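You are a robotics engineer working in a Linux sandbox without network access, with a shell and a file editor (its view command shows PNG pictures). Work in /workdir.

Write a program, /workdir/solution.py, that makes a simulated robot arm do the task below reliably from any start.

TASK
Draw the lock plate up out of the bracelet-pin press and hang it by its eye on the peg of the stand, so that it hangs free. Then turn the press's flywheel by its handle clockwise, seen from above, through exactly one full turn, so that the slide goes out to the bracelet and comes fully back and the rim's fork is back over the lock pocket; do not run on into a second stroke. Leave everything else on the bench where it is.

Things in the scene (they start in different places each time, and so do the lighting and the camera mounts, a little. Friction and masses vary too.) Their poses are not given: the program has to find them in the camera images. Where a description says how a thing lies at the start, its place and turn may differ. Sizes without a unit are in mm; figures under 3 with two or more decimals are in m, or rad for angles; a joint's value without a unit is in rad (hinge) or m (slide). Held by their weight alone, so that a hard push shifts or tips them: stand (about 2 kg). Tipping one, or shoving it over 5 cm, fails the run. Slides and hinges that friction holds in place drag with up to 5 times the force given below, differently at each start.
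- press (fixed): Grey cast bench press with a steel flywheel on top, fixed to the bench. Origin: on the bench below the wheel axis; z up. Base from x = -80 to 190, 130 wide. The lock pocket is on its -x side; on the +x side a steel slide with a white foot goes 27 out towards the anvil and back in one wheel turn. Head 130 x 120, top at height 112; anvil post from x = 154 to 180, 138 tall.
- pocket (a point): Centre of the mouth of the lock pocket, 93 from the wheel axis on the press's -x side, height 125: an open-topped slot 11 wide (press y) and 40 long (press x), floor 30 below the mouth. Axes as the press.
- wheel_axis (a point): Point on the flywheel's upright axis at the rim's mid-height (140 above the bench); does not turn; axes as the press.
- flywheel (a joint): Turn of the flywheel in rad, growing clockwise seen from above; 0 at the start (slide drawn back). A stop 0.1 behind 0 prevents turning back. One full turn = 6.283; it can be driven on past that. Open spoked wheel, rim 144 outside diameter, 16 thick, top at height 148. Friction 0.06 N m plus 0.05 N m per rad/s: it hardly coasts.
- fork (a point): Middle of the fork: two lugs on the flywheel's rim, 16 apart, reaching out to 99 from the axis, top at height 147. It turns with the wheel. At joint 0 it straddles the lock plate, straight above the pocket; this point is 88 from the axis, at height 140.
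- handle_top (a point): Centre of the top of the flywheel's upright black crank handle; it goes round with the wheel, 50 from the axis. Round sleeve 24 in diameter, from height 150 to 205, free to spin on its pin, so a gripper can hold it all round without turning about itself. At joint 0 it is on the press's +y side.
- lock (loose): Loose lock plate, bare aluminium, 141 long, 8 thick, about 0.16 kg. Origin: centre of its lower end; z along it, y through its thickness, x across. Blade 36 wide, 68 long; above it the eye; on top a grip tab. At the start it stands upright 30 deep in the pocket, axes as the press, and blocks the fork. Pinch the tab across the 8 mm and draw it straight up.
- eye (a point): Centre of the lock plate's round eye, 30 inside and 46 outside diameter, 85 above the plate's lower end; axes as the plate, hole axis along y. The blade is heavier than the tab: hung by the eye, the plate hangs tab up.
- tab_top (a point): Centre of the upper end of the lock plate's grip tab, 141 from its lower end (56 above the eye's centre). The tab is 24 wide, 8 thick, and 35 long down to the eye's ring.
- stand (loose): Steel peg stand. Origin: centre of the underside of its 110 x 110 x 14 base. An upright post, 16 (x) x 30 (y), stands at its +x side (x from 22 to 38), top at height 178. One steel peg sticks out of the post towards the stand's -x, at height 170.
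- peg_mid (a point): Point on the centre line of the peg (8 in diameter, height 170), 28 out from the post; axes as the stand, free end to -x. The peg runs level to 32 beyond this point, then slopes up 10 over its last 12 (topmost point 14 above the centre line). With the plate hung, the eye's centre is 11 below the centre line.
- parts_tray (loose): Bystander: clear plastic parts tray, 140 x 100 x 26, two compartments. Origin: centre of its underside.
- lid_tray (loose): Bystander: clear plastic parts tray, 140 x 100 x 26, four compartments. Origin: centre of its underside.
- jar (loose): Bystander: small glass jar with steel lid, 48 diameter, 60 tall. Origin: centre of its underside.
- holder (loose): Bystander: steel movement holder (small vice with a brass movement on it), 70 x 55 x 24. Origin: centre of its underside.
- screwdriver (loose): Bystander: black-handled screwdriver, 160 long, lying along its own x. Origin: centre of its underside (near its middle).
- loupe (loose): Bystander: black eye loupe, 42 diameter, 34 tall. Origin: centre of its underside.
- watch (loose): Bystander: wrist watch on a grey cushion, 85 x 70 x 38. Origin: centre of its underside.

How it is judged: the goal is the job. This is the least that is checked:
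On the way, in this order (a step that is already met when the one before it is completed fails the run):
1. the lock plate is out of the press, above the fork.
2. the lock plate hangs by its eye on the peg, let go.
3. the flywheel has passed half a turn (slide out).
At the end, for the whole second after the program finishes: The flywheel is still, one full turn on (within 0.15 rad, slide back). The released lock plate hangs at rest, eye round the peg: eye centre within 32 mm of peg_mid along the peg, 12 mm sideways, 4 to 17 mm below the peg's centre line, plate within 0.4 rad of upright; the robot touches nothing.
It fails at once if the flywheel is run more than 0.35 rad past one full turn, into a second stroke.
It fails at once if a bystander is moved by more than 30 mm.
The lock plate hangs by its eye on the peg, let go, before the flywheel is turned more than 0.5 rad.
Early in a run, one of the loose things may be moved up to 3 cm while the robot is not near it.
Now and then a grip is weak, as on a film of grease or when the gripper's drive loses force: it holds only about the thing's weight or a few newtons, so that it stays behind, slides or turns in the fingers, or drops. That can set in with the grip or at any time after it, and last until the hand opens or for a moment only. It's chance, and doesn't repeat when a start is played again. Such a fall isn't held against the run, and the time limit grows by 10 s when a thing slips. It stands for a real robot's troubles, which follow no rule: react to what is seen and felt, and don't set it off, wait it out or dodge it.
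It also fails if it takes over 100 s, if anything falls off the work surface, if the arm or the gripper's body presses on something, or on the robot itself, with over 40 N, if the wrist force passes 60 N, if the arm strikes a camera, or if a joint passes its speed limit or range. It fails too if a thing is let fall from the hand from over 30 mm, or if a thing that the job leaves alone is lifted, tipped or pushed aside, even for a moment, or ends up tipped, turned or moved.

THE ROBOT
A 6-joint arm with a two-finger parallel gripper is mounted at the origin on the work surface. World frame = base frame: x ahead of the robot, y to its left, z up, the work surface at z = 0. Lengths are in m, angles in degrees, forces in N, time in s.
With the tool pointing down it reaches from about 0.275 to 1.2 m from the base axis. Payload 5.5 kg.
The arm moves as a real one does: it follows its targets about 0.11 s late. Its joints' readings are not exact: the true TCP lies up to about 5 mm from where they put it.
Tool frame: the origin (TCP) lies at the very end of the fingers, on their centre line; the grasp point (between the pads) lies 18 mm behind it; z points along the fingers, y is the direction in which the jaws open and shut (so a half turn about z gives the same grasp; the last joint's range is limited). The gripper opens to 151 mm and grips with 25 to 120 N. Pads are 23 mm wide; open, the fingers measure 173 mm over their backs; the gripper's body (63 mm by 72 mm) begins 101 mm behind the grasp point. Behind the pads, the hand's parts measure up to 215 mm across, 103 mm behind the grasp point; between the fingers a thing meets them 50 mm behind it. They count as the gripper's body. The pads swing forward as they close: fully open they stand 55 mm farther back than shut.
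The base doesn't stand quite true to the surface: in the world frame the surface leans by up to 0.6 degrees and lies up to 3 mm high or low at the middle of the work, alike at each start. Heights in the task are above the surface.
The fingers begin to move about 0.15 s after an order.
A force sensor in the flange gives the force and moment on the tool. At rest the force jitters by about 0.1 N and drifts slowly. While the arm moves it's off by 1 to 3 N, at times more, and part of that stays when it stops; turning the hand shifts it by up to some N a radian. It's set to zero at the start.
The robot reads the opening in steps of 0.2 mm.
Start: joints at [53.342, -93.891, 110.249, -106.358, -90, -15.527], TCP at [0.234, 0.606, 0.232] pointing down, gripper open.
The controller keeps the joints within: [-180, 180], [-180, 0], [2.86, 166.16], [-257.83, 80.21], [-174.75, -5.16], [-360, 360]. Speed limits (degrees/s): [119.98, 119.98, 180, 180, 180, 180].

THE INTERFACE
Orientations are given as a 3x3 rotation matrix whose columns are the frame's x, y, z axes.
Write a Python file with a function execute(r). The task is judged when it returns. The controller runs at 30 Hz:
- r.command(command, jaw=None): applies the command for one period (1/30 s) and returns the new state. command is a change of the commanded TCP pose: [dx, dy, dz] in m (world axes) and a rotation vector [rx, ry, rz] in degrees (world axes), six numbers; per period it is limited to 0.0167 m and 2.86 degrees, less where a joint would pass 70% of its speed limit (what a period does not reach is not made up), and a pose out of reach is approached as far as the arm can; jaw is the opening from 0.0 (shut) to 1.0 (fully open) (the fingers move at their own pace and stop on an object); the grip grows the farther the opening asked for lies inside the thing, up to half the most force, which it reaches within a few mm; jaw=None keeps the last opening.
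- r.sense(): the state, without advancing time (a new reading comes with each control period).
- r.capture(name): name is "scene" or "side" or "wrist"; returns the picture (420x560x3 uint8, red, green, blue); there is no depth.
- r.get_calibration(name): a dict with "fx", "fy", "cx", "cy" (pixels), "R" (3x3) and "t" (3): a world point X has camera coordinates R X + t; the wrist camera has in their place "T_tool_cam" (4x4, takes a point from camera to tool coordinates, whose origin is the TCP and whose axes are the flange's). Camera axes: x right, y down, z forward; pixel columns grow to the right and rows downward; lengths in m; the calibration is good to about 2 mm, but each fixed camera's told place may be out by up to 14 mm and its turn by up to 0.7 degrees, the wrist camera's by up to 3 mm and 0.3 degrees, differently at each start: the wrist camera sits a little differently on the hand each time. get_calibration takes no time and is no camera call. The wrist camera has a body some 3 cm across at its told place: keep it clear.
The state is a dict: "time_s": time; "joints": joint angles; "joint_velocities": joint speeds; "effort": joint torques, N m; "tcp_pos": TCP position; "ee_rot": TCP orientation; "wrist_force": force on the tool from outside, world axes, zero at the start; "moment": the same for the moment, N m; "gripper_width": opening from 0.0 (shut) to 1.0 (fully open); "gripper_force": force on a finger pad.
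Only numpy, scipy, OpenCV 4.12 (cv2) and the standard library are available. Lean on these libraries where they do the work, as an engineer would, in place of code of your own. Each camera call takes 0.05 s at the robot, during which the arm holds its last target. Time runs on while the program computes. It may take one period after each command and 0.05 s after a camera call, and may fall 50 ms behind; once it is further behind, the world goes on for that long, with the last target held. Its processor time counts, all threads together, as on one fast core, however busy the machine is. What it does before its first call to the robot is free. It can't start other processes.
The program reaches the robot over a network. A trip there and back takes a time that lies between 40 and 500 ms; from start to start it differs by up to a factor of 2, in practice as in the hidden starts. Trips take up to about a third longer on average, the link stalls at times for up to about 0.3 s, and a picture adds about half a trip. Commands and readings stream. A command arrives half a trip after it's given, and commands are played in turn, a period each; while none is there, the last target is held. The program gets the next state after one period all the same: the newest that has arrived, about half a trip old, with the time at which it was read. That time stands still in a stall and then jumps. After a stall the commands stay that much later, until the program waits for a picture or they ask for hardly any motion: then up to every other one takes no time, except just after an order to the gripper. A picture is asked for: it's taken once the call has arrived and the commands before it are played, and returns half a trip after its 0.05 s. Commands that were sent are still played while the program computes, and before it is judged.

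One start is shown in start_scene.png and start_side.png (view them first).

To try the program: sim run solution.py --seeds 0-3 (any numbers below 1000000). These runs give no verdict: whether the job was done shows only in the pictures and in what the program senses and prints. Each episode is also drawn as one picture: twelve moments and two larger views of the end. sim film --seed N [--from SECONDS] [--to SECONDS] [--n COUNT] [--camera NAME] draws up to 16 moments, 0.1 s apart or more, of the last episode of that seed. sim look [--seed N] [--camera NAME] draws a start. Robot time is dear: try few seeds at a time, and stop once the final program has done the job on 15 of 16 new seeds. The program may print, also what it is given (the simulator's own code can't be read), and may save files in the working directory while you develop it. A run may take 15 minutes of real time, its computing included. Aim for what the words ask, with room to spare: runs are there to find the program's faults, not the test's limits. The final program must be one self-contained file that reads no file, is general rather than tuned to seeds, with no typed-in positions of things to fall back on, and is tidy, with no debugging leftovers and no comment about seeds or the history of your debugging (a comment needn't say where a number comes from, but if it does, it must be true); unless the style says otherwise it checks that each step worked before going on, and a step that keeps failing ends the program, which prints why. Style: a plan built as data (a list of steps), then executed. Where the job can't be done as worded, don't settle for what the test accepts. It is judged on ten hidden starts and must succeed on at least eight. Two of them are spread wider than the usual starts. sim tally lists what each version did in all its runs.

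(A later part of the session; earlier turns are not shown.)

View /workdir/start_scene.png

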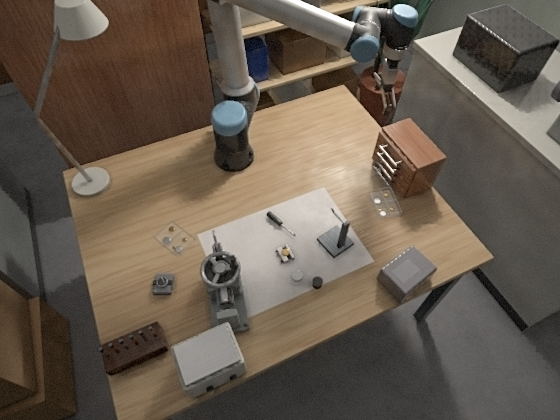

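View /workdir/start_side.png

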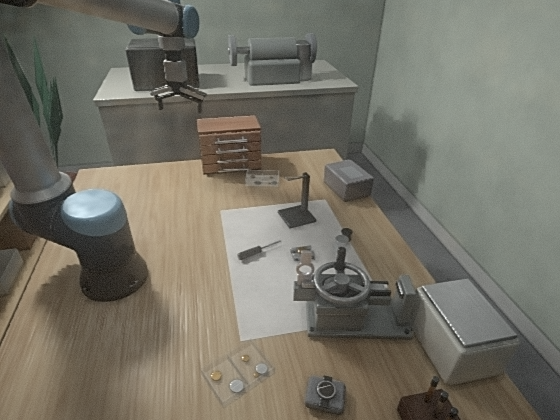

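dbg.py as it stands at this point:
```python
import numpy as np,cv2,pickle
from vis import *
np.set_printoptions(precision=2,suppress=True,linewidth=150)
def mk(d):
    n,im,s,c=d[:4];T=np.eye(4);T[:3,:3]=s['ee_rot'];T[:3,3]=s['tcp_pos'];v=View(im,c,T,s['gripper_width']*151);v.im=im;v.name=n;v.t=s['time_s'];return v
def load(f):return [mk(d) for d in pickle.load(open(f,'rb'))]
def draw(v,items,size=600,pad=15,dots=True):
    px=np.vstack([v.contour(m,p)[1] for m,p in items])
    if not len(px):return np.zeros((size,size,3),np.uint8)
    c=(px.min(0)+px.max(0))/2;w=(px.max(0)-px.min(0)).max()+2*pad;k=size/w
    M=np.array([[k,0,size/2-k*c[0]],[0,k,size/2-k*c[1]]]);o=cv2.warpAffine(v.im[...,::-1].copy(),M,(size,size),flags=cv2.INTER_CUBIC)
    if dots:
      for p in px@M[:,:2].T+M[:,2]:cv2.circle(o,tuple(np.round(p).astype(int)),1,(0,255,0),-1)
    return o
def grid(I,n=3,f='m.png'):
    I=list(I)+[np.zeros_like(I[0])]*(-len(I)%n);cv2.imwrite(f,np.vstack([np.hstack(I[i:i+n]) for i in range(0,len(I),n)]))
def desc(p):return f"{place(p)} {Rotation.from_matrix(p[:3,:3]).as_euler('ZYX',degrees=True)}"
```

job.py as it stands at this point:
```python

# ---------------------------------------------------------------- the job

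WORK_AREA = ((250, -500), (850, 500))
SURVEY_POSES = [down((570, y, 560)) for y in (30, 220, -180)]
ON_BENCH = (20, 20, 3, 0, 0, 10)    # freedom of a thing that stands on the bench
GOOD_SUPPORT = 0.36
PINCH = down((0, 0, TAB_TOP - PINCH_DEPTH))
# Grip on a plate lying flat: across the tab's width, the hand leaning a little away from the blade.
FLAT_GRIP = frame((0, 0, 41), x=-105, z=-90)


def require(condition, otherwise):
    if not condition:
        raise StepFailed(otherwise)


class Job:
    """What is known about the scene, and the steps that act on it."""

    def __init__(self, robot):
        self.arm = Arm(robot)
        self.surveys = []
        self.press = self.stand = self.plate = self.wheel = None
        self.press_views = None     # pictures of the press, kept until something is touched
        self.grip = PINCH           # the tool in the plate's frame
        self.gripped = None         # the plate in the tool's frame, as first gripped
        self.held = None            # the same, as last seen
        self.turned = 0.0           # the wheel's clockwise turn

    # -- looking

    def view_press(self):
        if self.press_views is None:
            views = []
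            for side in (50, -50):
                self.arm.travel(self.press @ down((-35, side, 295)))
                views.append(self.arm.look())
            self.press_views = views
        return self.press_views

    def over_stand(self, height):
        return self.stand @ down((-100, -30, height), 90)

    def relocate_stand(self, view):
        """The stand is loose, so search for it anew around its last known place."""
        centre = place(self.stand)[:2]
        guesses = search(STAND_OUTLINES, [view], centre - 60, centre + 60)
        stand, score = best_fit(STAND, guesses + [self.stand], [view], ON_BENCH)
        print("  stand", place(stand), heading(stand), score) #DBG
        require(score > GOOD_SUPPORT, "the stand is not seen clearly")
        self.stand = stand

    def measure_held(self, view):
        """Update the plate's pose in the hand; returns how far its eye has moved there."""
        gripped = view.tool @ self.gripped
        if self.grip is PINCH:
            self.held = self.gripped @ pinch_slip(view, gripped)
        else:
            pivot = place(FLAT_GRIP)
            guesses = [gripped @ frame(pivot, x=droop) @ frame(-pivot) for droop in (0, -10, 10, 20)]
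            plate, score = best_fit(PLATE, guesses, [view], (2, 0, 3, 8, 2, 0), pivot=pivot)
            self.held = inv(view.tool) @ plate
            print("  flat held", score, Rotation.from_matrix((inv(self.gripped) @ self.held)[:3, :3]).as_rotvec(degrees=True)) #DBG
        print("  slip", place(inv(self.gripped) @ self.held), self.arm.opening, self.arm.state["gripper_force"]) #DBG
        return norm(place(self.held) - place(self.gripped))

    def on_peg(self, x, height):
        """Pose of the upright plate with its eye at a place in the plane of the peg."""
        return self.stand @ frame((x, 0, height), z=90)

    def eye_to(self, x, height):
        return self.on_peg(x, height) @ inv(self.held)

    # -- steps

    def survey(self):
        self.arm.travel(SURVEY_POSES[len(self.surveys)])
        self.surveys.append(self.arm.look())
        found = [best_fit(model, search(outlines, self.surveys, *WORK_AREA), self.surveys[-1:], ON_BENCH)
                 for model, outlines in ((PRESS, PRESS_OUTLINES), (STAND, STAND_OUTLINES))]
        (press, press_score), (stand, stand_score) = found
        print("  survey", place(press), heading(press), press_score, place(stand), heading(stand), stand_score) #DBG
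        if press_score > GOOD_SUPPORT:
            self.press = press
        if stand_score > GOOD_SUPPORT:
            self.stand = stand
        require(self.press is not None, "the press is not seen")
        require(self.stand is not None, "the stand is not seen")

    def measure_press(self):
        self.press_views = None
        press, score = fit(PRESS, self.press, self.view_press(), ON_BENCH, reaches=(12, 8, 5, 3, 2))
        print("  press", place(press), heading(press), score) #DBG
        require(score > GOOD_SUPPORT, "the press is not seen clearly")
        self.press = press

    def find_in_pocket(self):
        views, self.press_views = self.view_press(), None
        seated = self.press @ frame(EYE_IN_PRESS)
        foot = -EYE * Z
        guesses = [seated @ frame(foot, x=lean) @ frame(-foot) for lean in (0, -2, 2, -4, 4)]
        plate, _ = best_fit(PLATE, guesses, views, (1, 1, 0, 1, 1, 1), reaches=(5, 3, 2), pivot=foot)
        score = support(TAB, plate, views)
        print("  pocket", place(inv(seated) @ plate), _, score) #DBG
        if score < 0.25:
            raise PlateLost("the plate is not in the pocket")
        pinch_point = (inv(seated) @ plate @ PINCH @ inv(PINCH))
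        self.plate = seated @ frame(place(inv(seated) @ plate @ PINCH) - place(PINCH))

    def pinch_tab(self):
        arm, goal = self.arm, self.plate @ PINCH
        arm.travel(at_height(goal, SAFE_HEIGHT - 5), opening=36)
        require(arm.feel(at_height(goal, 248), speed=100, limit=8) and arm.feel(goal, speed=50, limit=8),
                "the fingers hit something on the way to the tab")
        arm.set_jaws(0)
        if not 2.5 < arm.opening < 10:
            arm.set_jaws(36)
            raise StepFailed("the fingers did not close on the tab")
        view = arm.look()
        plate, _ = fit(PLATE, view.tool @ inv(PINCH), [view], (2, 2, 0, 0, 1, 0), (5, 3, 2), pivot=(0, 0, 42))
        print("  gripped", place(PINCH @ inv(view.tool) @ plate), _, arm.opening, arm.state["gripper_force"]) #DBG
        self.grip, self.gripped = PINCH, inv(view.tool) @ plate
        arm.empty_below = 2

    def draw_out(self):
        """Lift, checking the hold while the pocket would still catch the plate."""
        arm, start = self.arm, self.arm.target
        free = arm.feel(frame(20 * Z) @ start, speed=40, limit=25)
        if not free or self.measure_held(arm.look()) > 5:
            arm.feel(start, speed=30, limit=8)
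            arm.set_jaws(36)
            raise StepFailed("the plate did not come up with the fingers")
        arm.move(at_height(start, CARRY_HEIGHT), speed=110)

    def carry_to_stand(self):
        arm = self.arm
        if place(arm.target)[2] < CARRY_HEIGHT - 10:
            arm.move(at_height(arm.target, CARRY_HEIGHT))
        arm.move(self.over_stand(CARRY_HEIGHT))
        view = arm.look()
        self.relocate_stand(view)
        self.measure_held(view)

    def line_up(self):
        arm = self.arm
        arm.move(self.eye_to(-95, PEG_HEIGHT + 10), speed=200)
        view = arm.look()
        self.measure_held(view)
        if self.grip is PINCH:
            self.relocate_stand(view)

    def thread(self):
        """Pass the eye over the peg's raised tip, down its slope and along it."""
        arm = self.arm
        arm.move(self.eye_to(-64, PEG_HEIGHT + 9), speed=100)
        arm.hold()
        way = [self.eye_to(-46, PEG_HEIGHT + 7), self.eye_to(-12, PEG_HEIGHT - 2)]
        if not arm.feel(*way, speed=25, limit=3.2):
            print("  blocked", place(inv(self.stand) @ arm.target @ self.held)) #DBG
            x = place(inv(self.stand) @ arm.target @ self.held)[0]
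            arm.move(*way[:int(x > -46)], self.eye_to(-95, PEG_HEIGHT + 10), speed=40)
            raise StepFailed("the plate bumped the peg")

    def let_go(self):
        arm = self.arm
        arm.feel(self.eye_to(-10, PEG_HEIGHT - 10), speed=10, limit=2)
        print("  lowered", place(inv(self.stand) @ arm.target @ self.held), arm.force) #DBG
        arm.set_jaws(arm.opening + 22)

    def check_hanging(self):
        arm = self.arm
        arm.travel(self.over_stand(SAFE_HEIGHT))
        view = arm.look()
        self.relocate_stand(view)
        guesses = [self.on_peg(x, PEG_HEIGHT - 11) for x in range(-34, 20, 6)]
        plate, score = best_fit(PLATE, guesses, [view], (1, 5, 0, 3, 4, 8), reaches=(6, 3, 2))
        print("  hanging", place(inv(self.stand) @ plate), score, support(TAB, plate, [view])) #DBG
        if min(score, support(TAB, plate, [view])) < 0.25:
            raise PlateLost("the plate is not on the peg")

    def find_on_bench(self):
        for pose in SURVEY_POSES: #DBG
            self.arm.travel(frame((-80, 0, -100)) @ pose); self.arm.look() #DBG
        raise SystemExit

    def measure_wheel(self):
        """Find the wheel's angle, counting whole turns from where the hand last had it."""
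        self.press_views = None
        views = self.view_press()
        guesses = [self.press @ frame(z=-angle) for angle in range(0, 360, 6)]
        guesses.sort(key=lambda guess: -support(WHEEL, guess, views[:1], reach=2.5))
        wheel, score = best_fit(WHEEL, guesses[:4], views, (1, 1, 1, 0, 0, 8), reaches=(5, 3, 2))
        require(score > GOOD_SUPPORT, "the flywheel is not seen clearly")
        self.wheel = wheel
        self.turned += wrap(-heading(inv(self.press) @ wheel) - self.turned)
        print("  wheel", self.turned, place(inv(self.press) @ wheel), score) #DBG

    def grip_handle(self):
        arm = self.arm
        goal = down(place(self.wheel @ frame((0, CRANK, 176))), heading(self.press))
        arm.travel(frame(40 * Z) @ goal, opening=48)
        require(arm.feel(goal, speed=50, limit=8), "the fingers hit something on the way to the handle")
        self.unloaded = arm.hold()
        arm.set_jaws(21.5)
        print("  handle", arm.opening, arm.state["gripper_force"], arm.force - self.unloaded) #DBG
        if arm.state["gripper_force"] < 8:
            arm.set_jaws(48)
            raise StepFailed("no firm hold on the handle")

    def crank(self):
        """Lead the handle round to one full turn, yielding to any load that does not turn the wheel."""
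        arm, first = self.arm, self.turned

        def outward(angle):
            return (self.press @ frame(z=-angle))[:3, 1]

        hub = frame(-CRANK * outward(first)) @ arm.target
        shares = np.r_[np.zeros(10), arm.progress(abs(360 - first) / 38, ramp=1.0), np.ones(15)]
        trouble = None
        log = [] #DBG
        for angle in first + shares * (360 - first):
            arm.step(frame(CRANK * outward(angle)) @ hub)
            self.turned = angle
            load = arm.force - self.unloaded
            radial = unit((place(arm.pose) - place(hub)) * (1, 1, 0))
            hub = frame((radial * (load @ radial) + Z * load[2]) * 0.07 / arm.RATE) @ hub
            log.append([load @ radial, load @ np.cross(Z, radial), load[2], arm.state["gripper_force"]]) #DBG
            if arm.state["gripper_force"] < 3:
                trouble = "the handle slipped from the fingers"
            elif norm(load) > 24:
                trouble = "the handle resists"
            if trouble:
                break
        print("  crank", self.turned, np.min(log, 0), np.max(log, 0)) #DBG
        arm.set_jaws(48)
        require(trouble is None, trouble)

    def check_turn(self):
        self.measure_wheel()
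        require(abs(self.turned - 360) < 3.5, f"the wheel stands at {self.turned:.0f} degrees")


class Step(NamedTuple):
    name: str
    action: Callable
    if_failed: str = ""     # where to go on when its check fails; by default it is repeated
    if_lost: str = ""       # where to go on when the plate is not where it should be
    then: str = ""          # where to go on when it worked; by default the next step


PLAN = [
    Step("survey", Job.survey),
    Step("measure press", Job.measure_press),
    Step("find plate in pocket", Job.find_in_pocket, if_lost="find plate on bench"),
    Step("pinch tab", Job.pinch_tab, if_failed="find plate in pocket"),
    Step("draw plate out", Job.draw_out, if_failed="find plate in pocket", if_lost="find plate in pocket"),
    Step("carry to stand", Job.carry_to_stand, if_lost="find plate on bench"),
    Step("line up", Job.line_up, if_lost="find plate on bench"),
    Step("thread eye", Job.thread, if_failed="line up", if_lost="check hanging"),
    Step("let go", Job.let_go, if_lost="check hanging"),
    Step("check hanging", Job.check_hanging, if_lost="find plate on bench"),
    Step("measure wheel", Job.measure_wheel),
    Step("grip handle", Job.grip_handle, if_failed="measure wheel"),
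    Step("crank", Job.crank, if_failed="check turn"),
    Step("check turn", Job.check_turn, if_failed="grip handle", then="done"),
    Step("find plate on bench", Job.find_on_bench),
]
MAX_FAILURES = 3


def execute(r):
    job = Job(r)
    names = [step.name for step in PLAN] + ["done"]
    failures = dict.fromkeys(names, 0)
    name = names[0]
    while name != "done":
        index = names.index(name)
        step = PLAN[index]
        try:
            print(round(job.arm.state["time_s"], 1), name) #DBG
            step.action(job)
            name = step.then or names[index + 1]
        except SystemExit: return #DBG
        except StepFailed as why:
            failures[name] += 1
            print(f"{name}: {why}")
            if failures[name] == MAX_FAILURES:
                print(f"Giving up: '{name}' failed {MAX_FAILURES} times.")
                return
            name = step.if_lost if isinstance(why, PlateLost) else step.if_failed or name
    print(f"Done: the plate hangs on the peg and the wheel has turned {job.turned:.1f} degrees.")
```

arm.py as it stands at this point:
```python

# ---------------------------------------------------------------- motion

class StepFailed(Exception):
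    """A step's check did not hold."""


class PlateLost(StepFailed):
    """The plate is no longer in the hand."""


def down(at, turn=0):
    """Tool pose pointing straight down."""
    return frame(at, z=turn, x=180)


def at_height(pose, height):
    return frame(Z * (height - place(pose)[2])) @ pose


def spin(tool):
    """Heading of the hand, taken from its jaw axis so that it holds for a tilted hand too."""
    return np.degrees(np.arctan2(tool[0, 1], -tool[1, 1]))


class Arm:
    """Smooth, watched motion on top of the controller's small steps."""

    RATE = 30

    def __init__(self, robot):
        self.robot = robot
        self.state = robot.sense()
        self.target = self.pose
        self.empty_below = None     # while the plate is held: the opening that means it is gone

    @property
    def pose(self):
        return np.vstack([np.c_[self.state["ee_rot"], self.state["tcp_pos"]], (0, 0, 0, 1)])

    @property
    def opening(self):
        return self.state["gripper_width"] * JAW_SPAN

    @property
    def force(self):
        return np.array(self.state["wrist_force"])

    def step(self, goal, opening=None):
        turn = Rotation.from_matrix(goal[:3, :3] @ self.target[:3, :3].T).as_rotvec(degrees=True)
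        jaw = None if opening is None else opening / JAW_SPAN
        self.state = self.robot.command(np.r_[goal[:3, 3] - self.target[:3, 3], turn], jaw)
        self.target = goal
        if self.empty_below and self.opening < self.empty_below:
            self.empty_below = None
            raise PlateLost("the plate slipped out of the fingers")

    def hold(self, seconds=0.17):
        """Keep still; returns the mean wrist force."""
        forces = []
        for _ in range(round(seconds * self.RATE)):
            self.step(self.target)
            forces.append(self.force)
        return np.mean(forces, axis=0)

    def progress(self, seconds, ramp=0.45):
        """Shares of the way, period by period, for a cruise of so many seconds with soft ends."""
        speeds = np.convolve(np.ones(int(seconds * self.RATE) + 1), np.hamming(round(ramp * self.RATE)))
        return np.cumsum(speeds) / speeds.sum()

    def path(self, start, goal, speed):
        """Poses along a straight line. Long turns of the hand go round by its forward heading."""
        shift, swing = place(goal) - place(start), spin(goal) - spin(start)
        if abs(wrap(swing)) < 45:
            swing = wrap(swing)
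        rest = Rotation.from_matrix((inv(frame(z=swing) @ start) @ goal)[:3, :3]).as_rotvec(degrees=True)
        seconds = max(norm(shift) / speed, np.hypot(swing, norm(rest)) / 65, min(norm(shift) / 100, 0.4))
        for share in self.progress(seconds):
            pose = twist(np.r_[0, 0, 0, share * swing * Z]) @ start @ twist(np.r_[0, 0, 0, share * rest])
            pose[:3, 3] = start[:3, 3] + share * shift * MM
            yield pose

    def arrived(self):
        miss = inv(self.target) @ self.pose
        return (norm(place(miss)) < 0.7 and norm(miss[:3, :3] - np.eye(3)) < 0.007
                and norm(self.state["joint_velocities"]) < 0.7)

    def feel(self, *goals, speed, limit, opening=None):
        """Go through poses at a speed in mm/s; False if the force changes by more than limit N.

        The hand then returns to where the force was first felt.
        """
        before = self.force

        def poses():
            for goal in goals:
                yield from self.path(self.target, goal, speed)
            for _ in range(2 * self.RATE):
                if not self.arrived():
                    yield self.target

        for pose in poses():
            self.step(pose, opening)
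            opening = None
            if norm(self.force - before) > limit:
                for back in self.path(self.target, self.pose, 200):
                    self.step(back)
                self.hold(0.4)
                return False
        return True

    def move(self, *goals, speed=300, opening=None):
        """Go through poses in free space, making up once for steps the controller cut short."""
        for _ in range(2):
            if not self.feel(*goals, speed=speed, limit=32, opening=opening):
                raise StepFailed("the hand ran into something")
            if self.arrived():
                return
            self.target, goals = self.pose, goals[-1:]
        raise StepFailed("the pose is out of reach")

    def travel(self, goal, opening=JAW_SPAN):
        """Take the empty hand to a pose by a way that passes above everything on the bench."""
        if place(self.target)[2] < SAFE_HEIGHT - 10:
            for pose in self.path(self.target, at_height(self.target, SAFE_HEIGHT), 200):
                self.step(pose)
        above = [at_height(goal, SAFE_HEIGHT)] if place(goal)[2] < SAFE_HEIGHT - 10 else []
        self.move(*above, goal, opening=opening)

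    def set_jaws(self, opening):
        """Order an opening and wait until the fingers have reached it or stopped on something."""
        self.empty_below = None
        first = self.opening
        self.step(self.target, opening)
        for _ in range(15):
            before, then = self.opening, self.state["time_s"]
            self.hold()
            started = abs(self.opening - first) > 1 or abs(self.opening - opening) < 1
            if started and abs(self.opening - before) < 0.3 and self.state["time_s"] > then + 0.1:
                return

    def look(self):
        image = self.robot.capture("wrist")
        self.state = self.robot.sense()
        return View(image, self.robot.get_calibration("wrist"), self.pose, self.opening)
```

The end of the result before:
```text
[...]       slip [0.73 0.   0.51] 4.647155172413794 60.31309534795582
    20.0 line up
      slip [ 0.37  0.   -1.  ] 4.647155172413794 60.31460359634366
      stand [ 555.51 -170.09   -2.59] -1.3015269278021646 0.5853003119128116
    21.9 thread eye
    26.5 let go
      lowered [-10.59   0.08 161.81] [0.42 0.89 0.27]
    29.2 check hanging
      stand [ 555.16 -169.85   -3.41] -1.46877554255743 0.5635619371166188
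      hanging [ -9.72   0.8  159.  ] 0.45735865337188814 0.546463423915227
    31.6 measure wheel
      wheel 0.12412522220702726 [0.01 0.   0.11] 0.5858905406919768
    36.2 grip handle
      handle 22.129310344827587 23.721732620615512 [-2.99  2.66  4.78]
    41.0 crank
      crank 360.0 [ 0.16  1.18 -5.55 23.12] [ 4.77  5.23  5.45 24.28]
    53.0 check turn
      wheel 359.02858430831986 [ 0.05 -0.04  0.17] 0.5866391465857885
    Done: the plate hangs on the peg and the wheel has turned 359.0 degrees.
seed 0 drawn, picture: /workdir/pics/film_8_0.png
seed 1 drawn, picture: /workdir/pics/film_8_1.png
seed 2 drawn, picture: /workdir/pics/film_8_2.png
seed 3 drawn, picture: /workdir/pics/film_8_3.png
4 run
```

```bash
cd /workdir; cat > t5.py <<'E'
from dbg import *
for t in ('45a4','3857'):
    L=pickle.load(open(f'data/{t}.log','rb'))
    F=np.array([s['wrist_force'] for s in L]);k=norm(F,axis=1).argmax()
    for s in L[k-12:k+30:2]:print(round(s['time_s'],2),s['tcp_pos']*1000,s['wrist_force'],round(s['gripper_width']*151,1),round(s['gripper_force'],1))
    print()
E
python3 t5.py
```

View /workdir/pics/film_8_0.png

```text
28.74 [ 529.2  -126.26  187.69] [-6.56  0.92  2.94] 4.9 60.9
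28.8 [ 529.22 -126.26  187.7 ] [-6.28  1.01  2.84] 4.9 60.9
28.88 [ 529.32 -126.27  187.58] [-7.44  1.28  5.75] 4.9 61.4
28.94 [ 529.59 -126.32  187.36] [-8.53  2.71 12.06] 4.9 62.5
28.98 [ 529.79 -126.34  187.23] [-9.66  3.58 15.52] 4.9 63.2
29.07 [ 530.22 -126.37  187.01] [-11.54   5.29  22.32] 4.9 64.4
29.13 [ 530.43 -126.39  186.92] [-12.6    6.1   25.23] 4.9 64.8
29.19 [ 530.51 -126.39  186.93] [-12.71   6.06  24.5 ] 4.9 64.8
29.27 [ 530.39 -126.36  187.06] [-10.05   5.16  18.39] 4.9 63.8
29.33 [ 530.15 -126.29  187.24] [-7.61  4.01 12.48] 4.9 62.7
29.41 [ 529.84 -126.2   187.51] [-4.82  2.44  5.34] 4.9 61.3
29.48 [ 529.53 -126.21  187.7 ] [-4.72  0.95  1.87] 4.9 60.9
29.54 [ 529.32 -126.24  187.78] [-5.28  0.54  0.72] 4.9 60.6
29.61 [ 529.2  -126.23  187.78] [-5.1   0.37  0.41] 4.9 60.6
29.68 [ 529.18 -126.22  187.78] [-5.17  0.18  0.54] 4.9 60.6
29.74 [ 529.17 -126.22  187.78] [-4.9   0.34  0.62] 4.9 60.6
29.81 [ 529.17 -126.23  187.78] [-5.04  0.36  0.69] 4.9 60.6
29.87 [ 529.18 -126.23  187.78] [-5.11  0.2   0.64] 4.9 60.6
29.92 [ 529.14 -126.22  187.75] [-5.52 -0.53 -1.56] 7.5 14.5
30.0 [ 529.09 -126.25  187.7 ] [-5.37 -0.5  -0.19] 20.4 0.0
30.06 [ 529.09 -126.25  187.7 ] [-5.25 -0.42  0.05] 26.6 0.0

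27.48 [ 544.65 -169.98  189.59] [-0.63  0.28 -2.33] 4.6 60.3
27.57 [ 544.84 -169.98  188.79] [-0.64  0.27 -2.82] 4.6 60.3
27.63 [ 545.05 -170.    188.23] [-1.5  1.2  2.8] 4.6 61.3
27.7 [ 545.41 -170.08  187.98] [-2.98  2.56  8.9 ] 4.6 62.3
27.77 [ 545.75 -170.14  187.81] [-4.26  4.08 13.39] 4.6 63.1
27.83 [ 546.   -170.19  187.7 ] [-4.88  5.11 16.46] 4.6 63.6
27.88 [ 546.12 -170.2   187.65] [-5.12  5.6  17.76] 4.6 63.8
27.97 [ 546.16 -170.21  187.67] [-4.65  5.28 16.91] 4.6 63.7
28.02 [ 546.11 -170.19  187.73] [-3.9   4.87 14.08] 4.6 63.3
28.1 [ 545.92 -170.14  187.89] [-1.87  3.64  8.99] 4.6 62.3
28.17 [ 545.7  -170.05  188.07] [0.15 2.71 4.15] 4.6 61.4
28.23 [ 545.5  -170.    188.21] [0.37 1.23 1.43] 4.6 61.1
28.29 [ 545.32 -169.97  188.28] [0.29 1.04 0.9 ] 4.6 61.0
28.36 [ 545.2  -169.97  188.3 ] [-0.04  0.97  0.54] 4.6 60.9
28.43 [ 545.16 -169.96  188.3 ] [0.38 0.9  0.43] 4.6 60.9
28.5 [ 545.15 -169.95  188.3 ] [0.42 0.89 0.27] 4.6 60.9
28.57 [ 545.15 -169.95  188.3 ] [0.37 0.95 0.18] 4.6 60.9
28.63 [ 545.15 -169.96  188.3 ] [0.23 0.71 0.11] 4.6 60.9
28.7 [ 545.15 -169.95  188.29] [0.26 0.96 0.3 ] 4.6 60.9
28.76 [ 545.16 -169.96  188.3 ] [0.27 0.98 0.5 ] 4.6 60.9
28.83 [ 545.16 -169.95  188.3 ] [0.36 0.96 0.24] 4.6 60.9
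```

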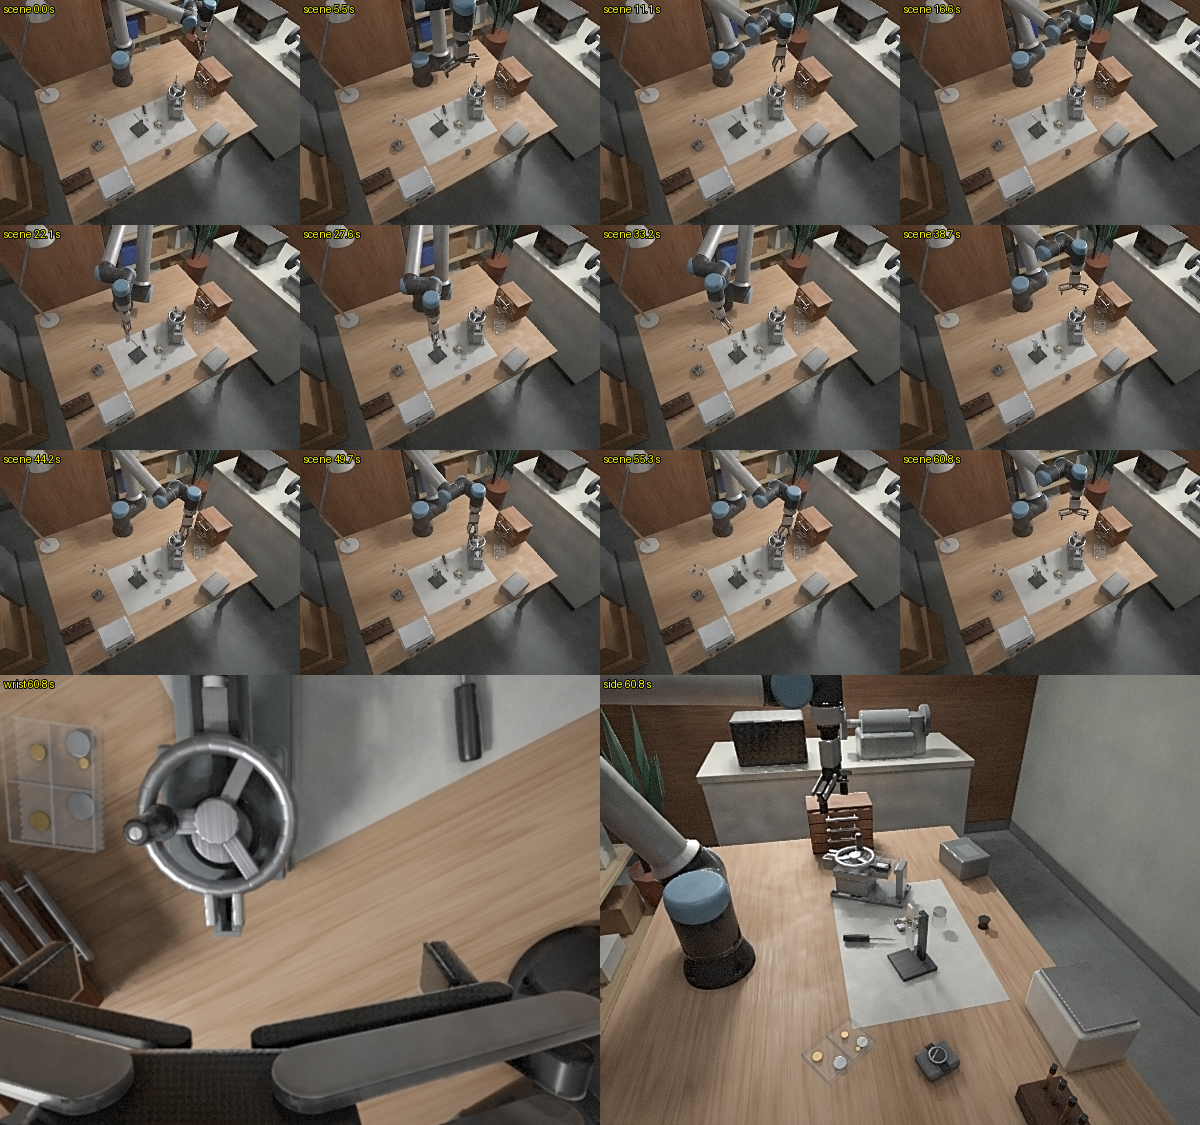

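```bash
cd /workdir; python3 - <<'E'
s=open('job.py').read()
def rep(a,b):
    global s
    assert a in s,a
    s=s.replace(a,b)
rep("x=-105, z=-90)","x=-105, z=90)\nLYING = frame((0, 0, 4), z=90, x=-90)   # the plate in the frame of its flat outline")
rep("        pinch_point = (inv(seated) @ plate @ PINCH @ inv(PINCH))\n","")
rep("PEG_HEIGHT - 10), speed=10","PEG_HEIGHT - 6), speed=8")
rep("self.eye_to(-64, PEG_HEIGHT + 9), speed=100","self.eye_to(-66, PEG_HEIGHT + 11), speed=100")
rep("[self.eye_to(-46, PEG_HEIGHT + 7), self.eye_to(-12, PEG_HEIGHT - 2)]","[self.eye_to(-46, PEG_HEIGHT + 9), self.eye_to(-12, PEG_HEIGHT)]")
rep('''        arm.move(self.over_stand(CARRY_HEIGHT))
        view = arm.look()
        self.relocate_stand(view)
        self.measure_held(view)
''','''        if self.grip is PINCH:
            arm.move(self.over_stand(CARRY_HEIGHT))
        else:
            arm.move(at_height(self.eye_to(-95, 0), CARRY_HEIGHT))
        self.take_aim()
''')
rep('''        view = arm.look()
        self.measure_held(view)
        if self.grip is PINCH:
            self.relocate_stand(view)
''','''        if self.grip is PINCH:
            self.take_aim()
''')
rep('''    def on_peg(self''','''    def take_aim(self):
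        """Measure the plate in the hand and, unless the hand lies level and cannot see it, the stand."""
        view = self.arm.look()
        self.measure_held(view)
        if self.grip is PINCH:
            self.relocate_stand(view)

    def on_peg(self''')
rep('if_failed="line up"','if_failed="carry to stand"')
rep('Job.find_in_pocket, if_lost="find plate on bench"','Job.find_in_pocket, if_lost="check hanging"')
rep('Job.carry_to_stand, if_lost="find plate on bench"','Job.carry_to_stand, if_lost="check hanging"')
rep('Job.line_up, if_lost="find plate on bench"','Job.line_up, if_lost="check hanging"')
rep('''Job.find_on_bench),
''','''Job.find_on_bench),
    Step("pick plate up", Job.pick_up, if_failed="find plate on bench", if_lost="find plate on bench",
         then="carry to stand"),
''')
a=s.index("    def find_on_bench");b=s.index("    def measure_wheel")
s=s[:a]+'''    def find_on_bench(self):
        arm = self.arm
        centre = place(self.plate if arm.lost_at is None else arm.lost_at)[:2]
        arm.travel(down((centre[0] + 30, centre[1], 400)))
        views = [arm.look()]
        outlines = search(FLAT_PLATE_OUTLINES, views, centre - 240, centre + 240, cell=2.5, turn=6, count=8)
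        plate, _ = best_fit(PLATE, [pose @ LYING for pose in outlines], views, (5, 0, 5, 0, 5, 0), reaches=(4, 2))
        print("  bench", centre, place(plate), _) #DBG
        flat, views = plate @ inv(LYING), []
        for side in (60, -60):
            arm.travel(flat @ down((-30, side, SAFE_HEIGHT)))
            views.append(arm.look())
        guesses = [flat @ frame((0, 0, rise), y=slope) @ LYING
                   for rise, slope in ((0, 0), (14, 0), (12, 8), (8, -8), (24, 16), (16, -16))]
        self.plate, score = best_fit(PLATE, guesses, views, (5, 2, 5, 2, 5, 2))
        print("  bench", place(self.plate), self.plate[2, :3], score) #DBG
        require(score > 0.2, "the plate is not seen on the bench")

    def pick_up(self):
        arm, goal = self.arm, self.plate @ FLAT_GRIP
        arm.travel(frame(100 * Z) @ goal, opening=42)
        require(arm.feel(frame(12 * Z) @ goal, speed=50, limit=6),
                "the fingers hit something on the way to the plate")
        arm.feel(frame(-6 * Z) @ goal, speed=7, limit=3)
        print("  touch", place(arm.target) - place(goal)) #DBG
        arm.move(frame((pad_setback(42) - pad_setback(20) + 0.7) * Z) @ arm.target)
        arm.set_jaws(0)
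        print("  flat grip", arm.opening, arm.force) #DBG
        if not 17 < arm.opening < 26:
            arm.set_jaws(42)
            raise StepFailed("the fingers did not close on the tab")
        self.grip = FLAT_GRIP
        self.gripped = self.held = inv(FLAT_GRIP)
        arm.empty_below = 14
        arm.move(frame(60 * Z) @ arm.target, speed=70)

'''+s[b:]
open('job.py','w').write(s)
s=open('arm.py').read()
rep("means it is gone\n","means it is gone\n        self.lost_at = None         # where the hand was when it last lost the plate\n")
rep("            self.empty_below = None\n            raise","            self.empty_below, self.lost_at = None, self.pose\n            raise")
open('arm.py','w').write(s)
E
cat vis.py arm.py job.py logtail.py > dev.py; sim run dev.py --seeds 4-11 > r1.txt; grep -vE '^    [0-9.]+ [a-z ]+$|drawn' r1.txt | sed -E 's/([0-9]\.[0-9]{2})[0-9]+/\1/g'
```

```text
seed 4: ran (55.65 s, 2.38 s of it while the program computed)
  peaks (forces smoothed over 0.04 s; joint_speed as a share of its limit): {'wrist_N': 7.29, 'joint_speed': 0.54}
  printed:
    tag f22c
      survey [634.75 144.34   0.91] -24.34 0.53 [ 585.87 -257.02    0.19] -18.65 0.57
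      press [635.1  146.85  -1.2 ] -23.93 0.53
      pocket [-0.43 -0.19 -0.  ] 0.44 0.55
      gripped [-0.54  0.19  0.  ] 0.42 5.31 60.98
      slip [ 1.11  0.   -0.49] 5.31 59.90
      slip [0.73 0.   0.51] 5.31 59.91
      stand [ 601.68 -265.99   -6.42] -18.76 0.61
      slip [0.73 0.   0.51] 5.31 59.91
      stand [ 601.96 -265.79   -6.52] -18.74 0.58
      lowered [-10.   0. 164.] [-0.32  0.13 -2.  ]
      stand [ 601.66 -265.67   -6.64] -18.87 0.52
      hanging [ -8.89   0.28 159.  ] 0.44 0.56
      wheel -0.09 [ 0.01 -0.08  0.04] 0.56
      handle 22.35 25.27 [-1.33  0.29  3.27]
      crank 360.0 [-1.18  1.   -5.01 24.81] [ 4.6   4.75  5.41 25.93]
      wheel 358.77 [ 0.02 -0.02  0.05] 0.57
    Done: the plate hangs on the peg and the wheel has turned 358.8 degrees.
seed 5: ran (54.73 s, 2.43 s of it while the program computed)
  peaks (forces smoothed over 0.04 s; joint_speed as a share of its limit): {'wrist_N': 20.98, 'joint_speed': 0.31}
  printed:
    tag 87de
      survey [ 553.72 -258.22   -0.21] -12.63 0.50 [585.79 152.9   -3.8 ] -26.31 0.58
      press [ 552.39 -258.33   -2.92] -12.42 0.53
      pocket [-0.34  0.31 -0.  ] 0.43 0.52
      gripped [-0.86  0.19  0.  ] 0.41 5.08 60.87
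      slip [ 1.47  0.   -0.47] 5.08 60.04
      slip [0.73 0.   0.51] 5.08 60.03
      stand [559.45 167.79  -0.58] -26.03 0.60
      slip [0.73 0.   0.51] 5.08 60.04
      stand [557.32 170.38   5.36] -26.73 0.56
      lowered [-10.   0. 164.] [ 0.26 -0.08 -1.61]
      stand [557.95 169.54   4.98] -26.83 0.54
      hanging [ -8.54  -0.37 159.  ] 0.42 0.49
      wheel 0.14 [-0.   -0.02  0.1 ] 0.56
      handle 22.35 25.06 [ 1.6  16.25 11.69]
      crank 360.0 [-0.98  0.01 -4.39 24.  ] [16.23  5.47 11.73 25.09]
      wheel 359.25 [0.01 0.04 0.07] 0.57
    Done: the plate hangs on the peg and the wheel has turned 359.3 degrees.
seed 6: ran (58.07 s, 2.32 s of it while the program computed)
  peaks (forces smoothed over 0.04 s; joint_speed as a share of its limit): {'wrist_N': 9.05, 'joint_speed': 0.54}
  printed:
    tag a5bc
      survey [518.79 191.35   1.83] -7.59 0.53 [ 628.19 -136.49    0.03] -9.89 0.58
      press [518.92 192.58   3.01] -7.09 0.52
      pocket [-0.49  0.18 -0.01] 0.46 0.57
      gripped [ 0.59 -0.44  0.  ] 0.46 4.64 61.41
      slip [-0.  0. -0.] 4.64 60.32
      slip [-0.37  0.    0.  ] 4.64 60.33
      stand [ 652.87 -139.11   -3.52] -9.94 0.63
      slip [-0.37  0.    0.  ] 4.64 60.32
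      stand [ 652.5  -138.75   -1.75] -9.95 0.58
      lowered [-10.  -0. 164.] [-0.89  0.64 -1.72]
      stand [ 652.38 -138.6    -2.09] -10.06 0.53
      hanging [ -8.04   0.22 159.  ] 0.47 0.51
      wheel 0.36 [ 0.11 -0.03  0.12] 0.55
      handle 22.12 23.37 [1.17 8.58 2.77]
      crank 360.0 [ 0.05 -0.38 -4.03 22.98] [ 8.79  3.51  5.02 23.88]
      wheel 359.59 [0.13 0.01 0.16] 0.55
    Done: the plate hangs on the peg and the wheel has turned 359.6 degrees.
seed 7: ran (57.41 s, 2.38 s of it while the program computed)
  peaks (forces smoothed over 0.04 s; joint_speed as a share of its limit): {'wrist_N': 12.1, 'joint_speed': 0.32}
  printed:
    tag 2b49
      survey [ 538.65 -110.85    1.17] -15.91 0.51 [558.33 150.12  -1.44] 18.20 0.59
      press [ 537.95 -108.92    0.15] -15.75 0.54
      pocket [ 0.1  -0.22 -0.  ] 0.44 0.56
      gripped [-0.77  0.38  0.01] 0.43 4.86 61.36
      slip [ 1.11  0.   -0.99] 4.86 60.22
      slip [ 1.1  -0.    0.01] 4.86 60.22
      stand [547.19 141.43  -1.61] 18.24 0.62
      slip [ 1.09 -0.    0.51] 4.86 60.24
      stand [547.5  142.1   -1.23] 18.12 0.63
      lowered [-10.  -0. 164.] [-1.73  1.28 -2.17]
      stand [547.27 141.83  -1.87] 18.24 0.58
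      hanging [ -8.82   0.28 159.  ] 0.51 0.56
      wheel -0.06 [-0.01  0.04  0.02] 0.56
      handle 22.12 23.94 [-1.8   3.25  5.2 ]
      crank 360.0 [-0.77  1.6  -6.01 23.31] [ 7.65  6.42  8.41 24.89]
      wheel 358.23 [0.05 0.05 0.04] 0.57
    Done: the plate hangs on the peg and the wheel has turned 358.2 degrees.
seed 8: ran (57.84 s, 2.67 s of it while the program computed)
  peaks (forces smoothed over 0.04 s; joint_speed as a share of its limit): {'wrist_N': 8.19, 'joint_speed': 0.45}
  printed:
    tag a04a
      survey [503.63 208.37   0.35] 15.80 0.56 [ 607.1  -234.74    1.31] -7.79 0.63
      press [503.63 210.47   1.85] 16.21 0.52
      pocket [-0.51  0.03 -0.  ] 0.40 0.48
      gripped [-0.38  0.36  0.  ] 0.45 4.86 61.20
      slip [ 1.11  0.   -0.99] 4.86 60.20
      slip [ 0.37 -0.   -1.  ] 4.86 60.20
      stand [ 623.38 -231.38   -5.69] -7.69 0.66
      slip [ 0. -0. -1.] 4.86 60.20
      stand [ 622.75 -231.16   -3.79] -7.67 0.60
      lowered [-10.  -0. 164.] [ 1.33 -0.65 -1.82]
      stand [ 622.92 -231.01   -4.61] -7.80 0.56
      hanging [ -9.17   0.31 159.  ] 0.44 0.52
      wheel 0.03 [ 0.09 -0.    0.39] 0.54
      handle 22.12 23.93 [-2.04  5.05  4.65]
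      crank 360.0 [ 0.6  -0.36 -4.64 23.4 ] [ 5.62  3.97  4.61 24.34]
      wheel 359.36 [ 0.13 -0.04  0.45] 0.53
    Done: the plate hangs on the peg and the wheel has turned 359.4 degrees.
seed 9: ran (59.47 s, 3.75 s of it while the program computed)
  peaks (forces smoothed over 0.04 s; joint_speed as a share of its limit): {'wrist_N': 32.73, 'joint_speed': 0.3}
  printed:
    tag 8980
      survey [ 611.53 -253.51    2.46] 15.69 0.48 [436.71 128.38  -0.93] 23.22 0.55
      press [ 610.04 -252.39   -0.01] 15.97 0.47
      pocket [ 0.02  0.42 -0.01] 0.40 0.54
      gripped [-0.83 -0.91  0.01] 0.36 4.64 61.19
      slip [1.46 0.   0.53] 4.64 60.34
      slip [ 0.74  0.   -0.49] 4.64 60.34
      stand [456.3  139.72  -1.85] 23.78 0.62
      slip [ 0.74  0.   -0.49] 4.64 60.34
      stand [456.5  139.29  -0.64] 23.50 0.53
      lowered [-10.  -0. 164.] [-0.37  2.61 -1.97]
      stand [456.1  139.72  -1.06] 23.64 0.52
      hanging [ -8.16   0.2  159.  ] 0.40 0.49
      wheel 0.32 [0.1  0.07 0.05] 0.50
      handle 22.35 24.40 [-7.61 22.09 21.06]
      crank 0.32 [23.09  1.64 21.02 24.4 ] [23.09  1.64 21.02 24.4 ]
    crank: the handle resists
      wheel 0.39 [0.11 0.07 0.09] 0.50
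    check turn: the wheel stands at 0 degrees
      handle 22.12 24.16 [-7.45 21.7  20.5 ]
      crank 0.39 [22.86  1.51 20.71 24.16] [22.86  1.51 20.71 24.16]
    crank: the handle resists
      wheel 0.33 [0.15 0.08 0.13] 0.50
    check turn: the wheel stands at 0 degrees
      handle 22.12 24.02 [-7.2  21.68 20.76]
      crank 0.33 [22.83  1.19 20.82 24.03] [22.83  1.19 20.82 24.03]
    crank: the handle resists
    Giving up: 'crank' failed 3 times.
seed 10: ran (67.58 s, 2.38 s of it while the program computed)
  peaks (forces smoothed over 0.04 s; joint_speed as a share of its limit): {'wrist_N': 24.51, 'joint_speed': 0.56}
  printed:
    tag 7db0
      survey [505.68 191.96   1.36] -20.40 0.52 [ 605.53 -265.82   -0.74] 19.51 0.61
      press [506.04 194.8   -0.01] -19.92 0.53
      pocket [-0.52 -0.02 -0.  ] 0.45 0.55
      gripped [-0.5   1.47  0.  ] 0.44 5.08 60.80
      slip [ 1.11  0.   -0.49] 5.08 60.00
      slip [0.73 0.   0.51] 5.08 60.00
      stand [ 608.68 -290.7    -0.06] 19.01 0.50
      slip [0.73 0.   0.51] 5.08 59.99
      stand [ 607.51 -289.52    3.07] 19.12 0.54
      lowered [-10.   0. 164.] [ 0.03 -1.98 -1.43]
      stand [ 608.62 -290.26    0.23] 19.12 0.50
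      hanging [-12.93   0.37 159.  ] 0.46 0.61
      wheel -0.07 [-0.06 -0.05  0.06] 0.56
      handle 22.35 25.38 [ -8.9  -17.39  14.63]
      crank -0.07 [-19.31   2.32  14.43  25.39] [-19.31   2.32  14.43  25.39]
    crank: the handle resists
      wheel -0.08 [-0.09 -0.04  0.01] 0.56
    check turn: the wheel stands at -0 degrees
      handle 22.35 25.20 [ -8.64 -17.18  13.82]
      crank 360.0 [-19.24  -1.53  -8.17  23.76] [ 7.23  6.27 13.9  25.27]
      wheel 358.80 [0.01 0.   0.12] 0.55
    Done: the plate hangs on the peg and the wheel has turned 358.8 degrees.
seed 11: ran (58.16 s, 2.32 s of it while the program computed)
  peaks (forces smoothed over 0.04 s; joint_speed as a share of its limit): {'wrist_N': 13.97, 'joint_speed': 0.54}
  printed:
    tag f960
      survey [619.45 209.42   0.58] -27.71 0.54 [ 598.09 -207.21   -1.14] -21.49 0.61
      press [618.52 214.78   0.79] -27.14 0.55
      pocket [-0.32 -0.09 -0.  ] 0.43 0.50
      gripped [-0.88 -1.37  0.  ] 0.52 5.08 60.95
      slip [ 0.74  0.   -0.99] 4.86 60.08
      slip [0.73 0.   0.01] 4.86 60.07
      stand [ 593.03 -180.73   -5.13] -21.30 0.65
      slip [0.73 0.   0.01] 4.86 60.05
      stand [ 592.76 -180.81   -5.25] -21.32 0.63
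      lowered [-10.  -0. 164.] [-0.27  0.14 -1.08]
      stand [ 593.09 -181.01   -6.82] -21.35 0.56
      hanging [ -7.42   0.66 159.  ] 0.40 0.45
      wheel -0.02 [ 0.02 -0.04  0.31] 0.58
      handle 22.12 24.18 [ 6.28 12.3   0.21]
      crank 360.0 [-2.67 -0.05 -3.18 23.88] [14.04  5.28  6.66 24.93]
      wheel 358.85 [-0.01 -0.01  0.24] 0.58
    Done: the plate hangs on the peg and the wheel has turned 358.9 degrees.
8 run
```

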